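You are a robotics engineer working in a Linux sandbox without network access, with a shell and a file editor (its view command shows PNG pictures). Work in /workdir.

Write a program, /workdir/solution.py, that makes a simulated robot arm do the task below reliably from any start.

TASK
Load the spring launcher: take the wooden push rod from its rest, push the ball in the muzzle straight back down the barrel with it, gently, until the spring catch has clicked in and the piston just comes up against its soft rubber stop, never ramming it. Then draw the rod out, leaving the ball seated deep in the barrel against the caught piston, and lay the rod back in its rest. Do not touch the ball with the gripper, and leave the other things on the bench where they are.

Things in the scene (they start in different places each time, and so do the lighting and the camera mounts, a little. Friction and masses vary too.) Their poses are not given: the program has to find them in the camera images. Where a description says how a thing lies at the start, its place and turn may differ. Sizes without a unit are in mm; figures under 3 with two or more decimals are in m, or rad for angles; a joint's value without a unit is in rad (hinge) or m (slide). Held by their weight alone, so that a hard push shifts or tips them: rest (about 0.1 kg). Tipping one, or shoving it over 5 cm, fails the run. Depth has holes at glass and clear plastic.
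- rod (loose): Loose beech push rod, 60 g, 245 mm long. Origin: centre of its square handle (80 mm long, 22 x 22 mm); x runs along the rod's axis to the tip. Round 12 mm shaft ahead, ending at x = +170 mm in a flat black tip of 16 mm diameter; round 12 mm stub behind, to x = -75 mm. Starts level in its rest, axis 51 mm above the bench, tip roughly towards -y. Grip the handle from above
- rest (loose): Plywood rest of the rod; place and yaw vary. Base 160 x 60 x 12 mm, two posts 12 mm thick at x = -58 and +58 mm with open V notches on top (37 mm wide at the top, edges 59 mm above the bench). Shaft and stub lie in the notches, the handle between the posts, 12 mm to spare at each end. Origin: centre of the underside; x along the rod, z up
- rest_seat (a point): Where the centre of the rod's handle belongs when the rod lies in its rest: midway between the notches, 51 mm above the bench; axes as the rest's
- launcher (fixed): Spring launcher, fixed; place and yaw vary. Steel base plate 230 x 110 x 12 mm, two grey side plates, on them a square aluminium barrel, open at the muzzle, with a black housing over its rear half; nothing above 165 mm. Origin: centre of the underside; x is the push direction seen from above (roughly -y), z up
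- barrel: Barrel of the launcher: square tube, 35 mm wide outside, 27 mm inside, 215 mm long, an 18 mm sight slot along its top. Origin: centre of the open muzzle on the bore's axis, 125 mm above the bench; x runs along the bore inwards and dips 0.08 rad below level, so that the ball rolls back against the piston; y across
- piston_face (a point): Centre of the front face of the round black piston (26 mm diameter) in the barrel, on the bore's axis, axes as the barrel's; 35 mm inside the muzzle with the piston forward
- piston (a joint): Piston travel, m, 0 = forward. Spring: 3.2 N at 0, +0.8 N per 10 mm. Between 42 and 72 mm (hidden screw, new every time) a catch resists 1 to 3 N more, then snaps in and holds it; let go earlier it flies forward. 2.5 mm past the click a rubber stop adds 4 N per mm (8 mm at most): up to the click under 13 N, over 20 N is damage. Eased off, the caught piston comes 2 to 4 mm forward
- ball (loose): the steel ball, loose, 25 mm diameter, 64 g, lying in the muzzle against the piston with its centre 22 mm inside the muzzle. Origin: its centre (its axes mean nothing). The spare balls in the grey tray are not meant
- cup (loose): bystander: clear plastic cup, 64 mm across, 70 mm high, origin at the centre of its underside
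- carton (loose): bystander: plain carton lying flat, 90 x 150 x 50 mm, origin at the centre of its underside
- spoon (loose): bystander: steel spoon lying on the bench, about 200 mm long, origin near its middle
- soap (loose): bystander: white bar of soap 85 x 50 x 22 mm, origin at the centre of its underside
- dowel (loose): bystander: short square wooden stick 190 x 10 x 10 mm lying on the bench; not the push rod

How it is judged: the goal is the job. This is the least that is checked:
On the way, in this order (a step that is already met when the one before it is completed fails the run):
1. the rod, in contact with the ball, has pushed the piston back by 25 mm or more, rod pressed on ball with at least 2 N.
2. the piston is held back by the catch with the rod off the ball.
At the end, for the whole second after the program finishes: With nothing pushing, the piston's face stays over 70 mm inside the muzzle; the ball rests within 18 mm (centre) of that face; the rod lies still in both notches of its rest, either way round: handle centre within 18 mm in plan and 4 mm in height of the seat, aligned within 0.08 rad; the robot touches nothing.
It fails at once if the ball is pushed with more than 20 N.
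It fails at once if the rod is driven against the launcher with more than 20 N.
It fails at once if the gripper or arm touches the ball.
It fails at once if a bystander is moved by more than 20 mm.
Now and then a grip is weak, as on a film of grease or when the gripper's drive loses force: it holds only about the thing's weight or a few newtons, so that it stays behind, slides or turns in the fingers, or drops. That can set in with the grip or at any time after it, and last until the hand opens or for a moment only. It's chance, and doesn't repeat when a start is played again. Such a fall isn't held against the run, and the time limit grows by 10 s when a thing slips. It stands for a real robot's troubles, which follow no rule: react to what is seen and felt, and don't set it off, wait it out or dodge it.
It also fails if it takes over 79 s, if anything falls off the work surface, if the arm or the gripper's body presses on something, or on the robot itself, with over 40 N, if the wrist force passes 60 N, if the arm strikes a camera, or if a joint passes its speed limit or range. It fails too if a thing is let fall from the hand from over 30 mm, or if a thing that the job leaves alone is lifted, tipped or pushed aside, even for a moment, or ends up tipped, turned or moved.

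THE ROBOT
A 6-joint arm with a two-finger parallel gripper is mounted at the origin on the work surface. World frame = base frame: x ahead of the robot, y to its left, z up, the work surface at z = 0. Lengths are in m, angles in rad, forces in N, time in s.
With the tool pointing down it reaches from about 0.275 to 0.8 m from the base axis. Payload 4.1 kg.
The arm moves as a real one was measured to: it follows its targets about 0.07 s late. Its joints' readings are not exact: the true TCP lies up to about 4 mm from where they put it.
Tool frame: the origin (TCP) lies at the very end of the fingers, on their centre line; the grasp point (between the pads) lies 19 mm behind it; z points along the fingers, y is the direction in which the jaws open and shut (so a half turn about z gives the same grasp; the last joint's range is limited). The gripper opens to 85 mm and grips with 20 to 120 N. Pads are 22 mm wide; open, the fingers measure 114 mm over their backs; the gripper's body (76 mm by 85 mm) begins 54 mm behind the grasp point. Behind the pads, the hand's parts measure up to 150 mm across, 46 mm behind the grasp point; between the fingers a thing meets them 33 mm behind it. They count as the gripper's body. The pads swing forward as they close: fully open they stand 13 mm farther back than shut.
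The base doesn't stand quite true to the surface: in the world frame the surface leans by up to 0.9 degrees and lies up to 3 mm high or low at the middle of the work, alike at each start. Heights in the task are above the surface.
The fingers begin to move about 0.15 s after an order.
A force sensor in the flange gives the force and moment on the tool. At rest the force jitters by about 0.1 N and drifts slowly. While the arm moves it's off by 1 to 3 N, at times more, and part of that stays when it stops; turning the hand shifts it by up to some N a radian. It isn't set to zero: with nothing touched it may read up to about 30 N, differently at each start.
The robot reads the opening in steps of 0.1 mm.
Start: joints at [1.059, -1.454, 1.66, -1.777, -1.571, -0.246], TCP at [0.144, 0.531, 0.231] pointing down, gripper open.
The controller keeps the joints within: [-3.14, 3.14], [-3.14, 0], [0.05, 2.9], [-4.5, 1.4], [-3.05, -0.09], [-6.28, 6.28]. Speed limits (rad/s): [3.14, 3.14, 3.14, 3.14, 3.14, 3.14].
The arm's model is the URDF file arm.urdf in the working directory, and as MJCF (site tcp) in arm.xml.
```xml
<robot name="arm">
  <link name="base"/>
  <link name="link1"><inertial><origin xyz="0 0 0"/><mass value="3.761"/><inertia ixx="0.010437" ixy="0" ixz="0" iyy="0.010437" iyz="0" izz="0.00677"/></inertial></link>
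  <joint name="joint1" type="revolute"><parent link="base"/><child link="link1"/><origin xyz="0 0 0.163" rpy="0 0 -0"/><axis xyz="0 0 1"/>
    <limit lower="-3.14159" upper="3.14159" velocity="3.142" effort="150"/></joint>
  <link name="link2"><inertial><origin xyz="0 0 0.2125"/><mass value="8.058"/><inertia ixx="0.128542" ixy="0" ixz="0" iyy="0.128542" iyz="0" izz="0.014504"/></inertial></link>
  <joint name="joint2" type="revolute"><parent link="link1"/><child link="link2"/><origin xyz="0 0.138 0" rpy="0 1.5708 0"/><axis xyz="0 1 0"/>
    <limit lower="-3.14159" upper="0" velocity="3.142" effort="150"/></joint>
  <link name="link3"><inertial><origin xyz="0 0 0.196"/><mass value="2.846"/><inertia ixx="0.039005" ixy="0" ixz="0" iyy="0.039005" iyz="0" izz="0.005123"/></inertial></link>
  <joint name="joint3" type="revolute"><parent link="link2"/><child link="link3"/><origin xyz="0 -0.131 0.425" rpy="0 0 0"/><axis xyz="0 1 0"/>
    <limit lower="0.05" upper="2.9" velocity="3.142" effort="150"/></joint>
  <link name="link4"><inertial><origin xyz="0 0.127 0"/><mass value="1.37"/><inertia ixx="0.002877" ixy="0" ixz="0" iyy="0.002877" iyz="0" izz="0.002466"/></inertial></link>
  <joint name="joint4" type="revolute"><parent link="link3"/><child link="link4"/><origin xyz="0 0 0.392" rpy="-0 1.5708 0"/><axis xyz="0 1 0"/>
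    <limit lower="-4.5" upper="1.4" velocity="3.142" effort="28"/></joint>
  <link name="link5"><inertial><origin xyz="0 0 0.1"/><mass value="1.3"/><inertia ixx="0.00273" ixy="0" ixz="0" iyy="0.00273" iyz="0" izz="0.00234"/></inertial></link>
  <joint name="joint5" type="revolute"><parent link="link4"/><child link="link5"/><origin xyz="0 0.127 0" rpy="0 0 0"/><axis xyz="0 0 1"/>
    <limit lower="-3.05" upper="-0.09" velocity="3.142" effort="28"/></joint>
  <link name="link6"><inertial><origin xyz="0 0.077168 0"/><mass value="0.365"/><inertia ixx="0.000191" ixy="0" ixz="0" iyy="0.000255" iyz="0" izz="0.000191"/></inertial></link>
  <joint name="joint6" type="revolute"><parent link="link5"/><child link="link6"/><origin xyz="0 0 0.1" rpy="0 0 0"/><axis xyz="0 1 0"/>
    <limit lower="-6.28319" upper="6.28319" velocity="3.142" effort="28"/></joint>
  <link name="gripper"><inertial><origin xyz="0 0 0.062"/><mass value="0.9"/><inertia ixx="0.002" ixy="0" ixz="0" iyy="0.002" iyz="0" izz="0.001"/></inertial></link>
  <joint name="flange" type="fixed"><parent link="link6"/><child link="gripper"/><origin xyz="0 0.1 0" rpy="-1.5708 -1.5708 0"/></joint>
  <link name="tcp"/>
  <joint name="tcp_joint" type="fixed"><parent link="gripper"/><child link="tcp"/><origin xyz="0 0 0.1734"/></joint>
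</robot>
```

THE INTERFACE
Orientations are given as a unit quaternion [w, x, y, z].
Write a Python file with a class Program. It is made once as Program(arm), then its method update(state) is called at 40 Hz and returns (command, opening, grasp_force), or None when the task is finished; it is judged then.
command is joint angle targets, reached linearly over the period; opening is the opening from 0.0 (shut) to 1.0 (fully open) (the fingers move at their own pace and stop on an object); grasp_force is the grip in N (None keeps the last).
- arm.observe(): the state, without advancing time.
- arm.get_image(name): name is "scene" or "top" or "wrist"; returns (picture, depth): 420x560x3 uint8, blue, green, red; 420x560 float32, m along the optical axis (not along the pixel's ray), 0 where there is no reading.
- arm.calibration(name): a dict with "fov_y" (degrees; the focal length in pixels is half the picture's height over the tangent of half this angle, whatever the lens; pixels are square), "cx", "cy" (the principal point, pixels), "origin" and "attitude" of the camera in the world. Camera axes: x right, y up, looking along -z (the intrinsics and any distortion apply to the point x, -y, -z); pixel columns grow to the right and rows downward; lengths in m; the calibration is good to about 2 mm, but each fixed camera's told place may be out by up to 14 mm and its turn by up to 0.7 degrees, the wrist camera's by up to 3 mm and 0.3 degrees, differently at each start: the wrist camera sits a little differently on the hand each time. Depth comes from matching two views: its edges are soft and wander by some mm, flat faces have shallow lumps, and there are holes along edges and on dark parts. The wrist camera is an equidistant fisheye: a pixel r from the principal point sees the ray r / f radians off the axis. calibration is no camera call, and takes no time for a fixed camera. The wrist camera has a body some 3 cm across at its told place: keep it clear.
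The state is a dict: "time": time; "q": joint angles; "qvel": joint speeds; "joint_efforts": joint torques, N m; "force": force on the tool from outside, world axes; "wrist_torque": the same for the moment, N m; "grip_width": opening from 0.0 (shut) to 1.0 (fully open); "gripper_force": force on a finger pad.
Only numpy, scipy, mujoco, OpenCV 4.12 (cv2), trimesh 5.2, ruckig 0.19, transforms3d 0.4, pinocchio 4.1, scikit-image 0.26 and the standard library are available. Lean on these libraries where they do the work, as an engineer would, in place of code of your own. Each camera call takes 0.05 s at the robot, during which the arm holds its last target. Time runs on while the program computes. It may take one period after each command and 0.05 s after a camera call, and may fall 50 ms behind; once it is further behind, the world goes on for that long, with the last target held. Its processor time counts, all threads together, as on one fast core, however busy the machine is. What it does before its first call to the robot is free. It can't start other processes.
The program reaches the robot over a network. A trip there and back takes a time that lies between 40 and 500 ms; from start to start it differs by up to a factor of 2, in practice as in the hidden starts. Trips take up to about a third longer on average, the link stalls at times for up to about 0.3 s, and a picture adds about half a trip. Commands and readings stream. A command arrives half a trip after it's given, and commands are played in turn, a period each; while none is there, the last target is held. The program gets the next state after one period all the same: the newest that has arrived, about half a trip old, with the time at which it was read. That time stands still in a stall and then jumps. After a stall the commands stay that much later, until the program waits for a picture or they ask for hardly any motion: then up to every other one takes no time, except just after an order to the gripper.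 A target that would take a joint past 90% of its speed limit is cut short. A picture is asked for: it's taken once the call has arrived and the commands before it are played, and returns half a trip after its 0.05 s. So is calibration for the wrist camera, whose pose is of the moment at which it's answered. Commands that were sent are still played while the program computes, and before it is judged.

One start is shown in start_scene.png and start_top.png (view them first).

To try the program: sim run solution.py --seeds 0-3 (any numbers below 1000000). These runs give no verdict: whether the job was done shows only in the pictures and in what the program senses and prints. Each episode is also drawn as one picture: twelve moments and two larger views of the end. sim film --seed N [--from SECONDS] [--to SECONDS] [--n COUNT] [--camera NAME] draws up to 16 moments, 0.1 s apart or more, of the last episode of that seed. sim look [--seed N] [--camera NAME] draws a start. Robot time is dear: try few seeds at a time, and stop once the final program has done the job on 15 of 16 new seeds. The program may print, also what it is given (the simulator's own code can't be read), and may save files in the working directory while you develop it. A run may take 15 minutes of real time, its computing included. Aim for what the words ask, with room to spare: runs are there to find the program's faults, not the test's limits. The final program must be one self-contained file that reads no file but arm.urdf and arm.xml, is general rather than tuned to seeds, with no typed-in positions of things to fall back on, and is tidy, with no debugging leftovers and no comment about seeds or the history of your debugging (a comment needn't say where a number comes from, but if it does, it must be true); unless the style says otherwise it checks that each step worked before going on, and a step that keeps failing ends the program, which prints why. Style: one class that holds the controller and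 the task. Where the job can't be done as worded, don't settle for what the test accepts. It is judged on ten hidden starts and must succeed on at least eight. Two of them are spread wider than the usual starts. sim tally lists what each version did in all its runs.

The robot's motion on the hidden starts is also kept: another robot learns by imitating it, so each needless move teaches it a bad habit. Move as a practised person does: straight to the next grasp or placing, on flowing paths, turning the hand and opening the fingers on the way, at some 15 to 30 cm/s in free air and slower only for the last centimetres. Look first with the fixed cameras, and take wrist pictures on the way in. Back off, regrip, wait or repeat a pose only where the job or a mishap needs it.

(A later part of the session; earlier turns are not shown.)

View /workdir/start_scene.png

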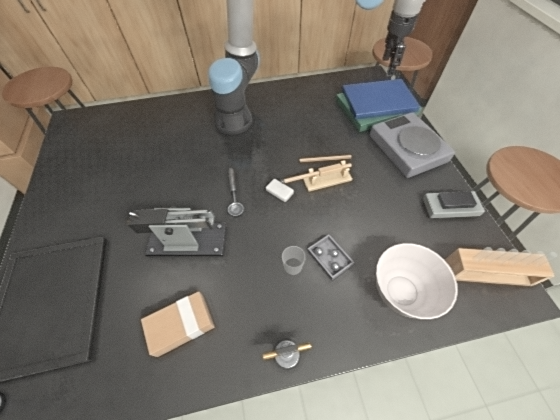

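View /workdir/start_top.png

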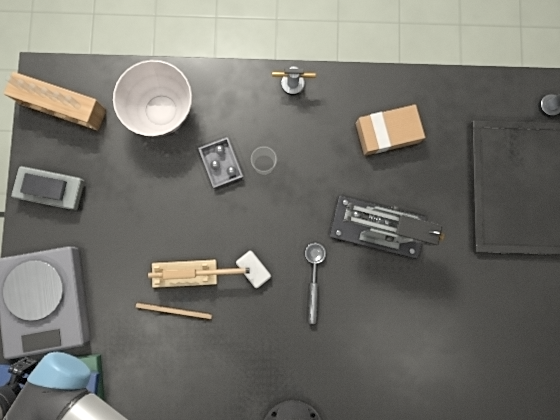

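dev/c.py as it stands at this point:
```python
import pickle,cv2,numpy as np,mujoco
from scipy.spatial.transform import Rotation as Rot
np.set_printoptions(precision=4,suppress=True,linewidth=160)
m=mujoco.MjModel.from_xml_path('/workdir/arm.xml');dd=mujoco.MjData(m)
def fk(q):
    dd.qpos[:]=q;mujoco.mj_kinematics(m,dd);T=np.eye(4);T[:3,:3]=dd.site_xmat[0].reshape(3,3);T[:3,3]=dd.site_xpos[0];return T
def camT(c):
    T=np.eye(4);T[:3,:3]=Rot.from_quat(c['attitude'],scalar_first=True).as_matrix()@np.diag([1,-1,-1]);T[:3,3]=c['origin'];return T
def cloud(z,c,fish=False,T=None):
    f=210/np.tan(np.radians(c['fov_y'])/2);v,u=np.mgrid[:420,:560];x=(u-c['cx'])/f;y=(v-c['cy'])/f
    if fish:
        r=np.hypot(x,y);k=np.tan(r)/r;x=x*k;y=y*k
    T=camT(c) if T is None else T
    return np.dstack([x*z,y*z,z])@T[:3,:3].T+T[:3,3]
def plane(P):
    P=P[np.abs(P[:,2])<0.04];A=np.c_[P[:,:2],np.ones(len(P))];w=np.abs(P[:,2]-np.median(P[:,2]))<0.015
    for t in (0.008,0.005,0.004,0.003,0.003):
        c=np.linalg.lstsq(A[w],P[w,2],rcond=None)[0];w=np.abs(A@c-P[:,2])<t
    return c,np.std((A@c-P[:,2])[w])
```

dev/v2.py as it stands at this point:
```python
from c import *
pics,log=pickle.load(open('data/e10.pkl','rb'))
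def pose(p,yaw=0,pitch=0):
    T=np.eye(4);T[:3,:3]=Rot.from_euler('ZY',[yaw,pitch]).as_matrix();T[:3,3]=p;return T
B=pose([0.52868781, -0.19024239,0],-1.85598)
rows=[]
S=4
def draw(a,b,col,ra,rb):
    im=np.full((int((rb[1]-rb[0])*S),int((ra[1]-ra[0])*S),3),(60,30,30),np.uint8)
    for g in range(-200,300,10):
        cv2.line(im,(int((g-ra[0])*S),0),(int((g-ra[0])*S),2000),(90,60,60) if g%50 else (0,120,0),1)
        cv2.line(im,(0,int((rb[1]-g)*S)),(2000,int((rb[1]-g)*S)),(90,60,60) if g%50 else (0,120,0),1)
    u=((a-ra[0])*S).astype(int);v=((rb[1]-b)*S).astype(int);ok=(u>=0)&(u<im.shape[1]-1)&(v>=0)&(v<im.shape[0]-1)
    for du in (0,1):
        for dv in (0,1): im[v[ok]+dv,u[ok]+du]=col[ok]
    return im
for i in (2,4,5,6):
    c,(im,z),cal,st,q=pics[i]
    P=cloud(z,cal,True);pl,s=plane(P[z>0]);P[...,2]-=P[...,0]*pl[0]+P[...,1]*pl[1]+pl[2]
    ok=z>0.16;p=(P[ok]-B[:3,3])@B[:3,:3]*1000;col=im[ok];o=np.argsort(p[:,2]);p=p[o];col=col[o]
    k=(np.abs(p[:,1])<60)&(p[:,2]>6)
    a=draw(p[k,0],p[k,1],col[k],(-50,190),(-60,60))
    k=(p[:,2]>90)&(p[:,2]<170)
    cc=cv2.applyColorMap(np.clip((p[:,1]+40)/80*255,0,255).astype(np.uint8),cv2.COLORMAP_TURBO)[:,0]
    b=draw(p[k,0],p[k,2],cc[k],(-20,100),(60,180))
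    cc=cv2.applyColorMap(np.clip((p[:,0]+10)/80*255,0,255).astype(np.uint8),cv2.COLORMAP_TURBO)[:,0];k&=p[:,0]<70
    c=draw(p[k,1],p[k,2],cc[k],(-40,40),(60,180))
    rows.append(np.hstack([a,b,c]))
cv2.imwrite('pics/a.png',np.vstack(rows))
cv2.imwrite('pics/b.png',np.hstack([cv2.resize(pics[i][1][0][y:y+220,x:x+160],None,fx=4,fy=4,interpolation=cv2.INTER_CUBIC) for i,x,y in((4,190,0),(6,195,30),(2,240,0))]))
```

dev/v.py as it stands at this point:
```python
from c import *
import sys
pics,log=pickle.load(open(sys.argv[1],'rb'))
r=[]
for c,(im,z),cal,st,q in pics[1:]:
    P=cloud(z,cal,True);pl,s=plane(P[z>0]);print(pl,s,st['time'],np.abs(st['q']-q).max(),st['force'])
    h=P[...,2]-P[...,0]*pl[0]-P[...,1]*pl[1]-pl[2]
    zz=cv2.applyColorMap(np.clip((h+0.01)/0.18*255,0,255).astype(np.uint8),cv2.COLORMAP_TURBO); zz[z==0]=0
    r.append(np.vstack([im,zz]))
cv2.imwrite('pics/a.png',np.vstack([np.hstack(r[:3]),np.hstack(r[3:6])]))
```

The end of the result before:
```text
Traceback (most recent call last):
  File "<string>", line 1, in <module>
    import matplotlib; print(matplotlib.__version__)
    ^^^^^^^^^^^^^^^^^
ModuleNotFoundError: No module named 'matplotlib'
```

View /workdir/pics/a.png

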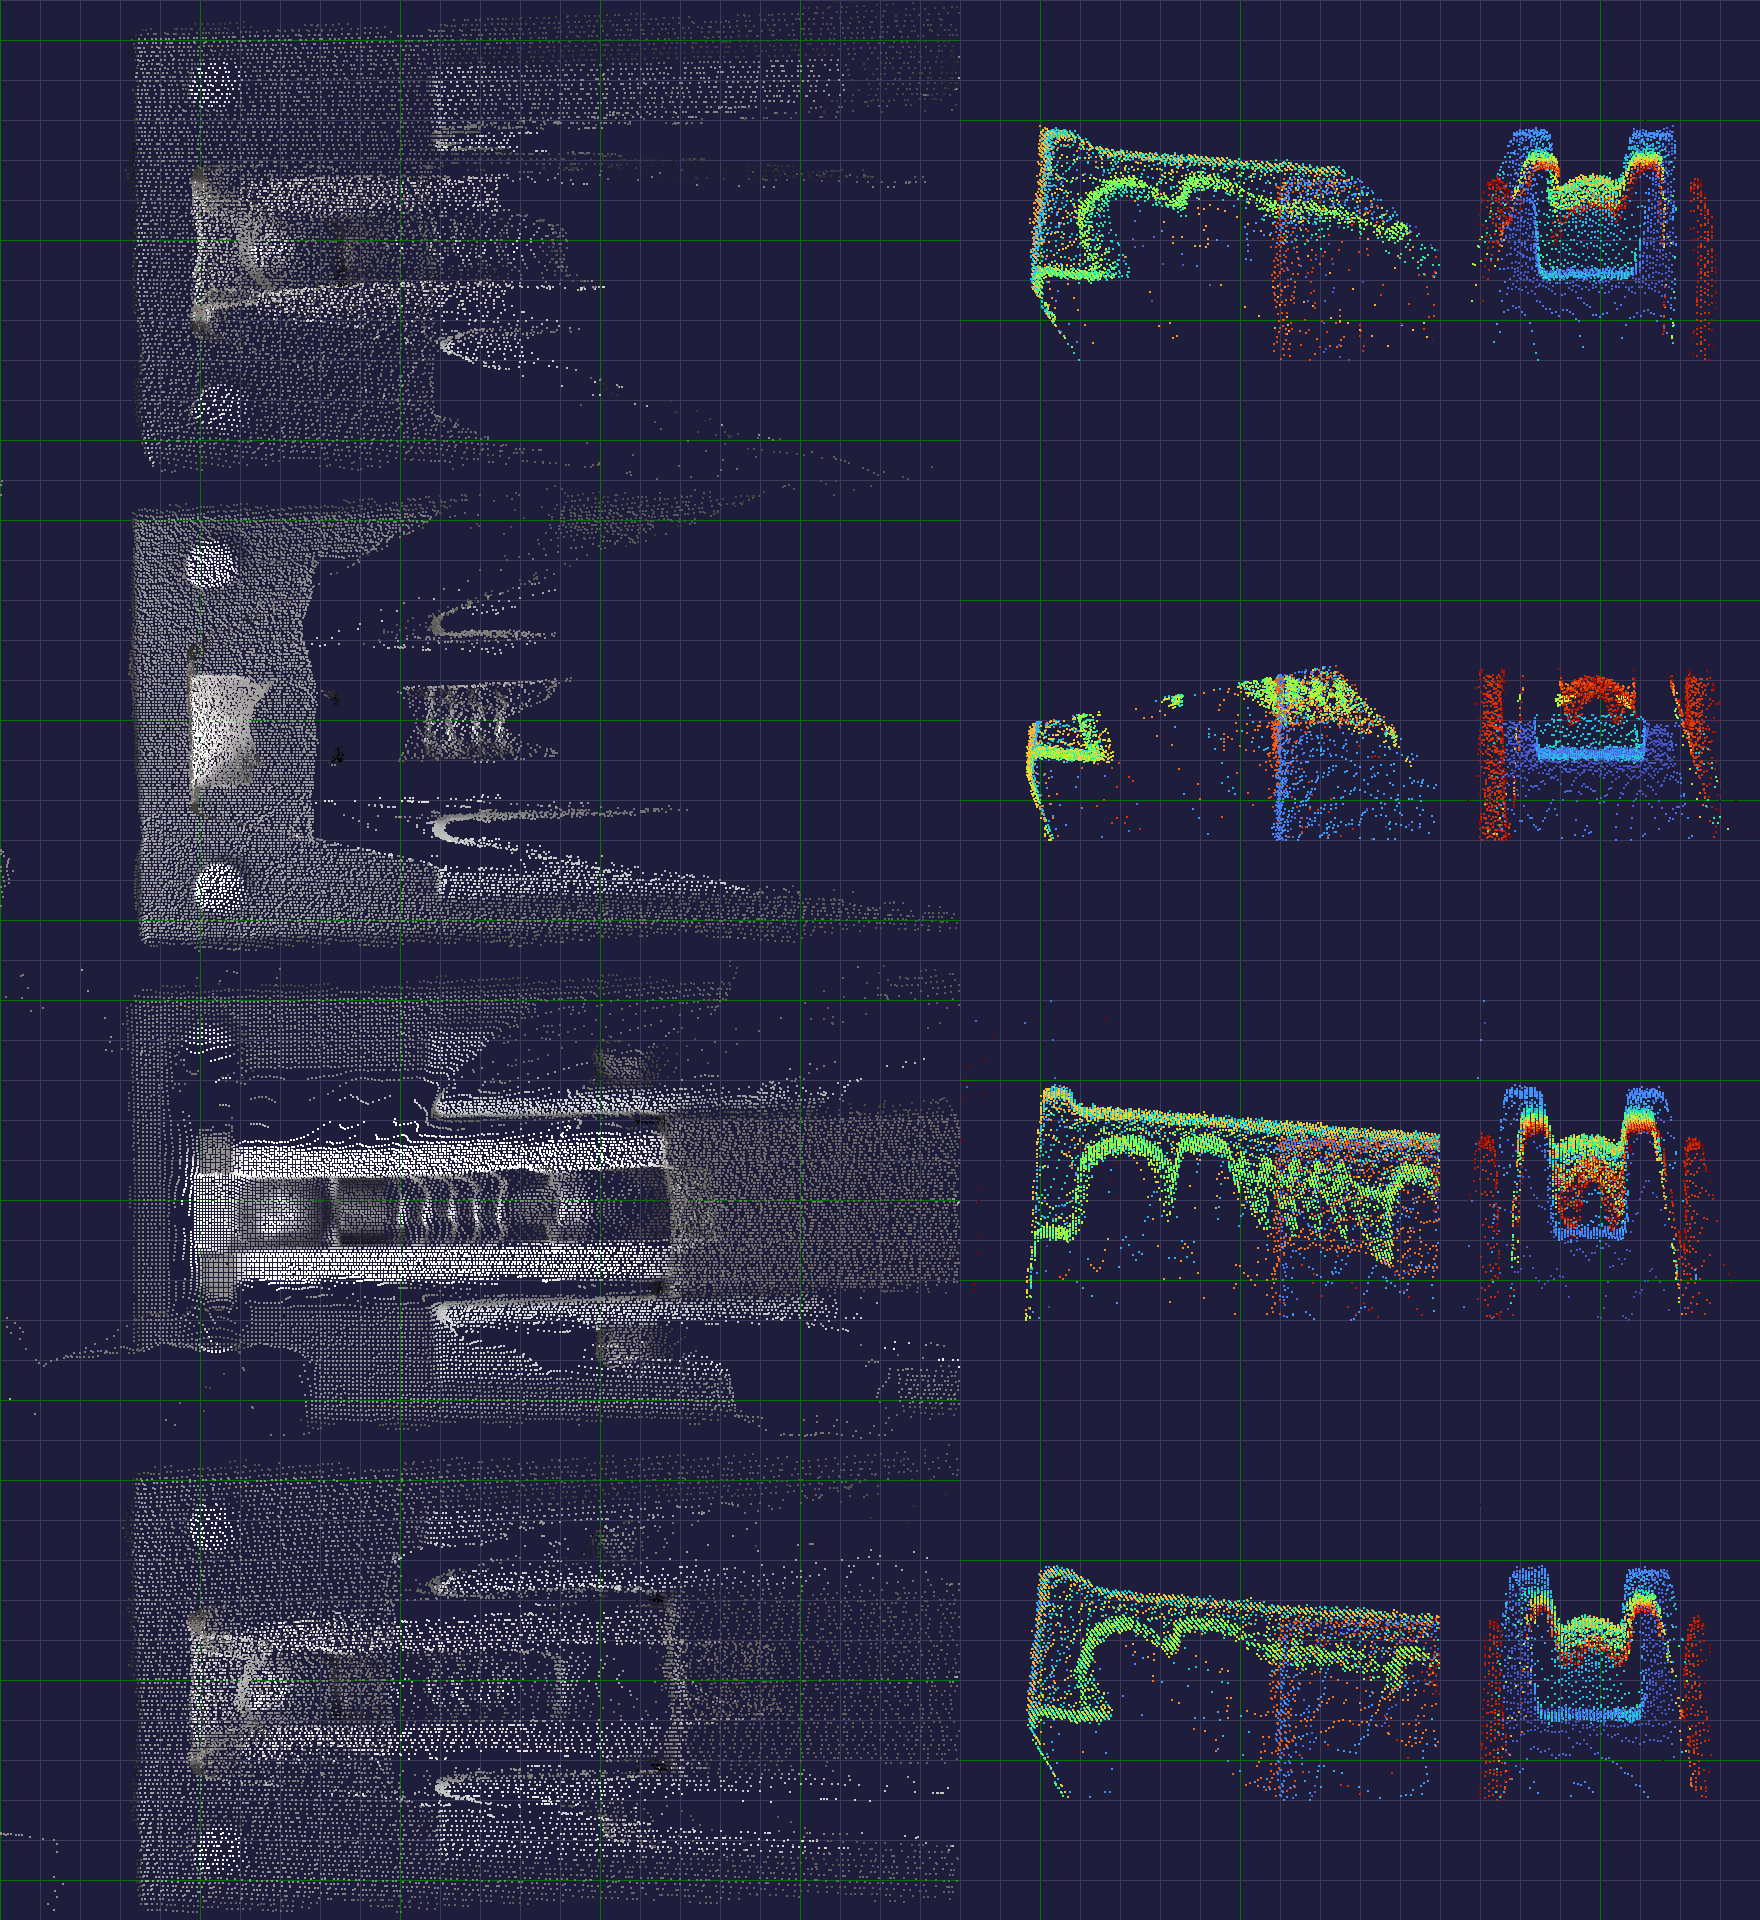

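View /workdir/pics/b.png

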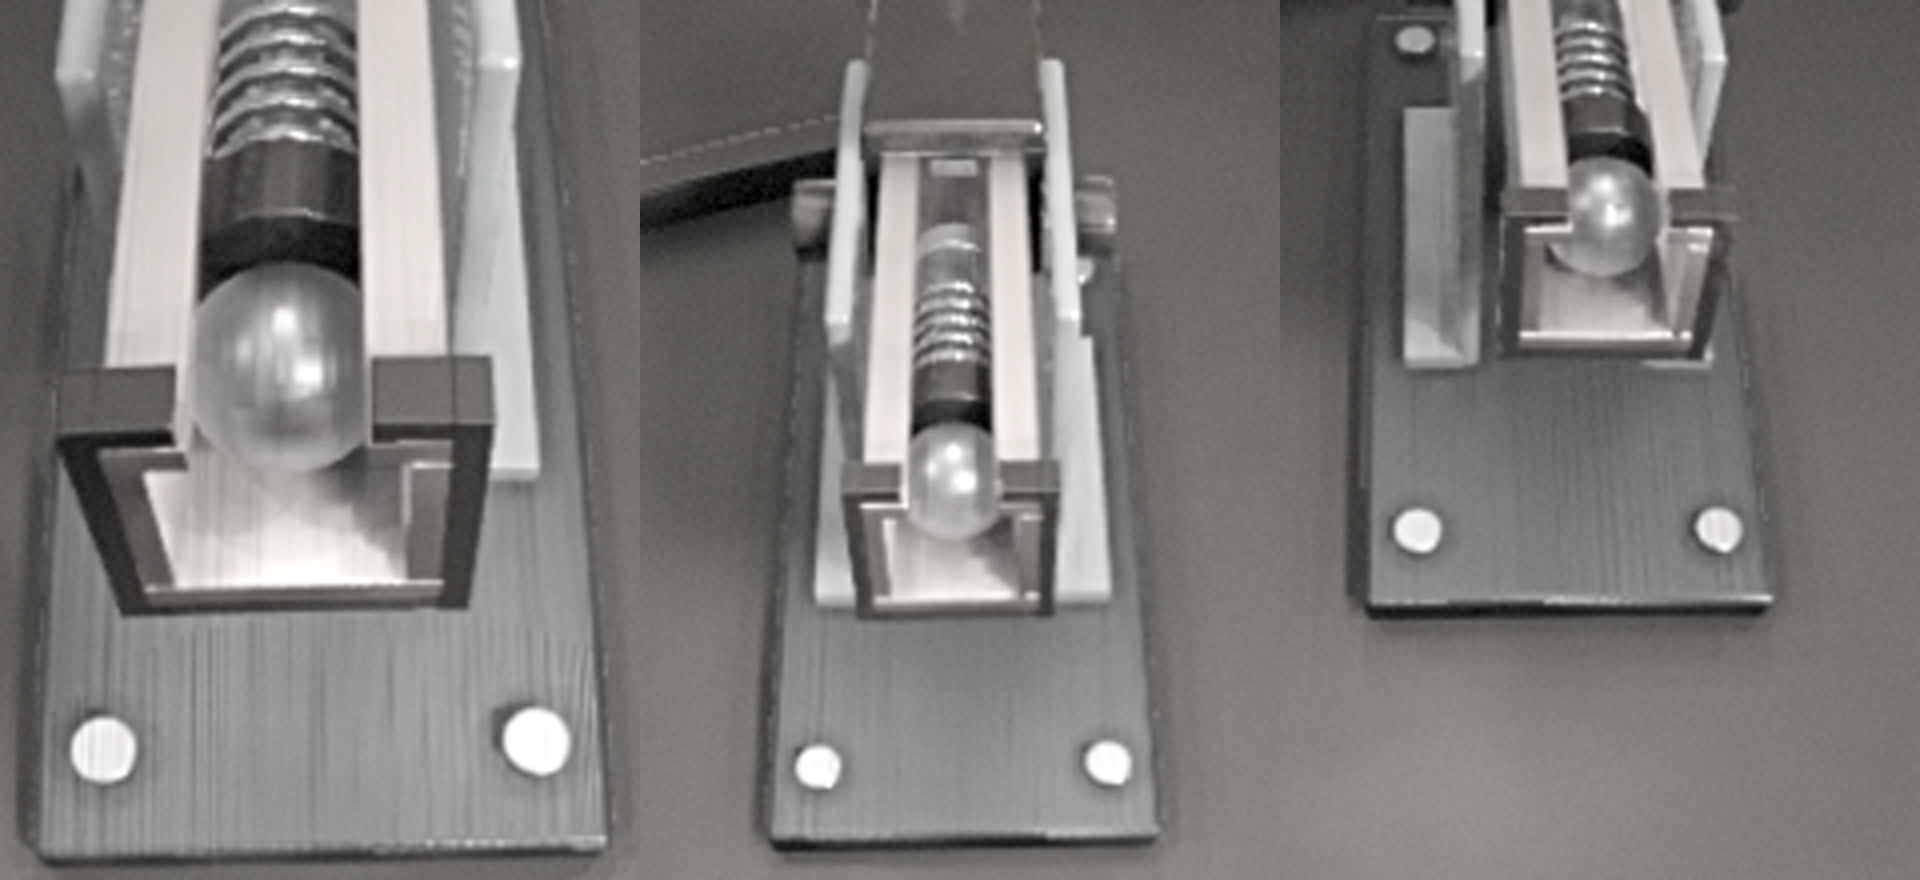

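```bash
cd /workdir; cat >> dev/c.py <<'E'
def plot(x,ys,w=1600,h=360,title='',ylim=None,dots=False):
    im=np.full((h,w,3),255,np.uint8);x=np.asarray(x);ys=np.asarray(ys).reshape(len(x),-1)
    lo,hi=ylim or (ys.min(),ys.max()+1e-9);X=lambda v:(50+(v-x.min())/(np.ptp(x)+1e-9)*(w-60));Y=lambda v:h-20-(v-lo)/(hi-lo)*(h-30)
    def ticks(a,b,n):
        s=10**np.floor(np.log10((b-a)/n));s*=[k for k in(1,2,5,10) if (b-a)/s/k<=n][0];return np.arange(np.ceil(a/s)*s,b,s)
    for t in ticks(x.min(),x.max(),30): cv2.line(im,(int(X(t)),0),(int(X(t)),h-20),(225,)*3);cv2.putText(im,'%g'%round(t,4),(int(X(t))-8,h-5),0,.4,(0,0,0))
    for t in ticks(lo,hi,14): cv2.line(im,(50,int(Y(t))),(w,int(Y(t))),(225,)*3);cv2.putText(im,'%g'%round(t,4),(2,int(Y(t))+4),0,.4,(0,0,0))
    for y,c in zip(ys.T,[(0,0,220),(0,150,0),(220,0,0),(0,0,0),(200,0,200),(0,160,200)]):
        cv2.polylines(im,[np.c_[X(x),Y(y)].astype(np.int32)],False,c,1,cv2.LINE_AA)
    cv2.putText(im,title,(60,14),0,.5,(0,0,0));return im
E
cat > dev/v3.py <<'E'
from c import *
pics,log=pickle.load(open('data/e10.pkl','rb'))
t=np.array([s['time'] for s,q in log]);F=np.array([s['force'] for s,q in log]);M=np.array([s['wrist_torque'] for s,q in log])
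p=np.array([fk(s['q'])[:3,3] for s,q in log]);pc=np.array([fk(q)[:3,3] for s,q in log])
k=t>2.5
cv2.imwrite('pics/a.png',np.vstack([plot(t[k],F[k]-F[k][0],title='F'),plot(t[k],M[k]-M[k][0],title='M'),plot(t[k],np.c_[p-p[k][0],pc-p[k][0]][k]),plot(t[1:],np.diff(t))]))
rows=[]
C=np.linalg.inv(fk(pics[1][3]['q']))@camT(pics[1][2]);print(C)
S=6
for (im,z),cal in [(pics[1][1],pics[1][2])]+[pickle.load(open(f'data/g{k}.pkl','rb'))['wrist'] for k in (1,2,3)]:
    P=cloud(z,cal,True,C)*1000;ok=(z>0)&(z<.17);p=P[ok];o=np.argsort(p[:,0]);p=p[o]
    a=np.zeros((70*S,160*S,3),np.uint8);u=((p[:,1]+80)*S).astype(int);v=((5-p[:,2])*S).astype(int);k=(u>=0)&(u<160*S-1)&(v>=0)&(v<70*S-1)
    cc=cv2.applyColorMap(np.clip((p[:,0]+15)/50*255,0,255).astype(np.uint8),cv2.COLORMAP_TURBO)[:,0]
    for i in (0,1):
        for j in (0,1): a[v[k]+i,u[k]+j]=cc[k]
    a[:,::10*S]=80;a[5*S::10*S]=80;a[:,80*S]=255;rows.append(a)
cv2.imwrite('pics/b.png',np.vstack([np.hstack(rows[:2]),np.hstack(rows[2:])]))
E
python3 dev/v3.py
```

View /workdir/pics/a.png

View /workdir/pics/b.png

```text
[[-0.0003 -0.9665 -0.2567  0.0657]
 [ 1.     -0.0002 -0.0002  0.0141]
 [ 0.0001 -0.2567  0.9665 -0.142 ]
 [ 0.      0.      0.      1.    ]]
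```

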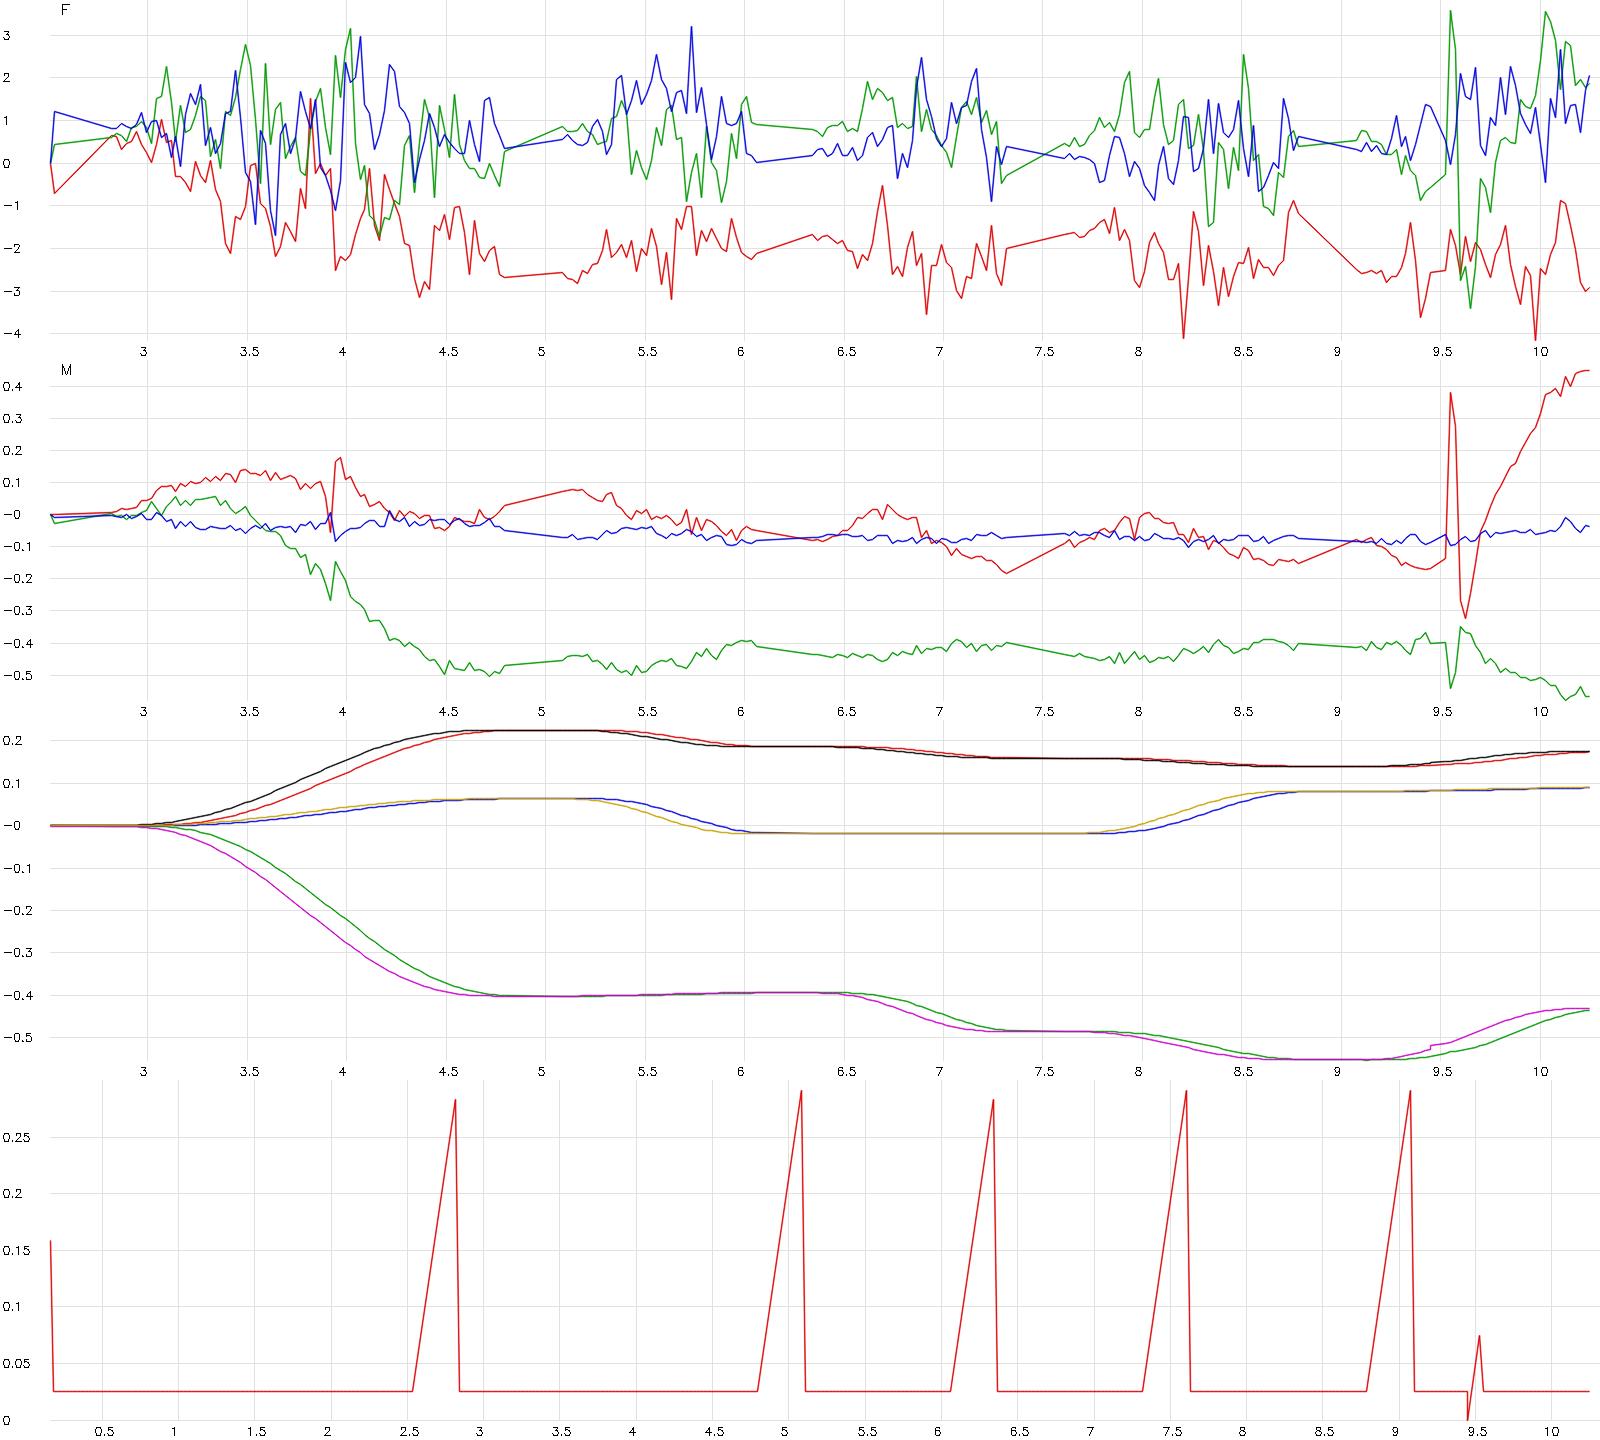

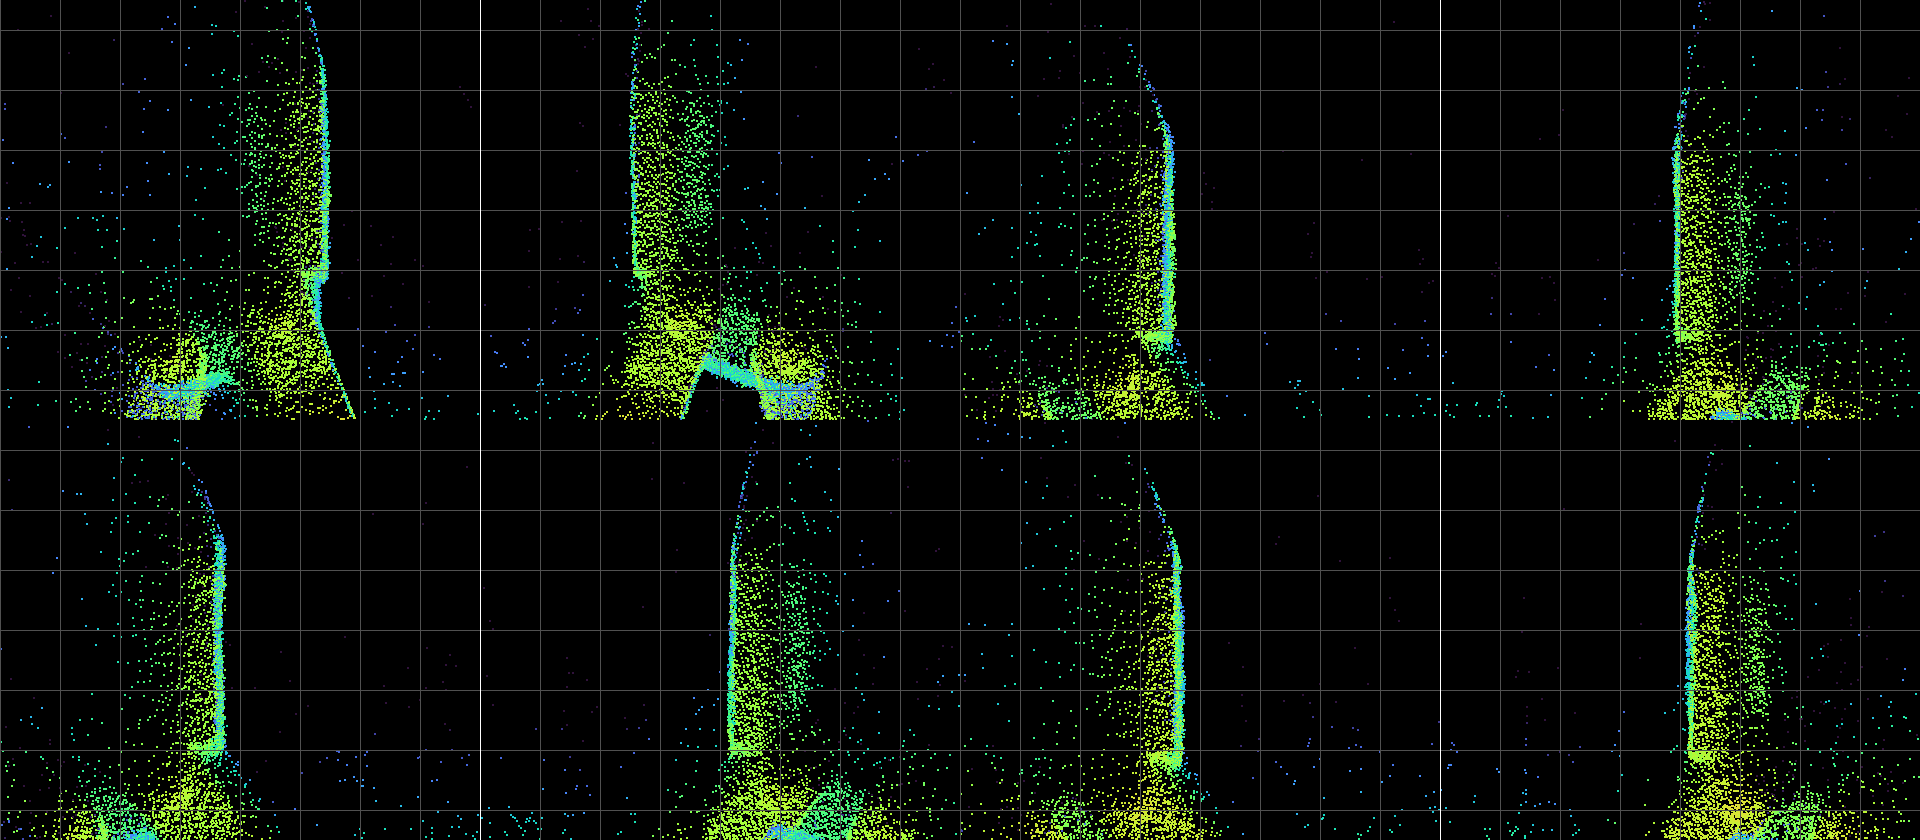

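```bash
cd /workdir; cat > dev/v2b.py <<'E'
exec(open('dev/v2.py').read().split('for i in (2,4')[0])
S=6
B=pose([0.37553239, 0.43710433,0],-1.42986)@pose([.075,0,0])
c,(im,z),cal,st,q=pics[1]
P=cloud(z,cal,True);pl,s=plane(P[z>0]);P[...,2]-=P[...,0]*pl[0]+P[...,1]*pl[1]+pl[2]
ok=z>0.17;p=(P[ok]-B[:3,3])@B[:3,:3]*1000;col=im[ok];o=np.argsort(p[:,2]);p=p[o];col=col[o]
k=(np.abs(p[:,1])<60)&(p[:,2]>6)&(p[:,2]<70)
a=draw(p[k,0],p[k,1],col[k],(-90,190),(-45,45));b=draw(p[k,0],p[k,2],col[k],(-90,190),(0,70))
c=np.hstack([draw(p[kk,1],p[kk,2],col[kk],(-46.67,46.67),(0,70))[:,:560] for kk in (k&(np.abs(p[:,0]-55)<10),k&(np.abs(p[:,0])<20),k&(np.abs(p[:,0]-110)<20))])
cv2.imwrite('pics/a.png',np.vstack([a,b,c]))
r=[]
for im in [pics[1][1][0]]+[pickle.load(open(f'data/g{k}.pkl','rb'))[c][0][0] for k,c in ((2,'wrist'),(6,'wrist'),(4,'top'),(6,'top'),(7,'top'))]:
    f=im.astype(np.float32);ch=(f[...,2]-f[...,0])/(f.sum(2)+30);print(np.median(ch))
    r.append(np.vstack([im,cv2.applyColorMap(np.clip(ch/0.25*255,0,255).astype(np.uint8),cv2.COLORMAP_TURBO)]))
cv2.imwrite('pics/b.png',np.vstack([np.hstack(r[:3]),np.hstack(r[3:])]))
E
python3 dev/v2b.py
```

View /workdir/pics/a.png

View /workdir/pics/b.png

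```text
0.017094018
0.009615385
0.013483146
0.008928572
0.014925373
0.014367816
```

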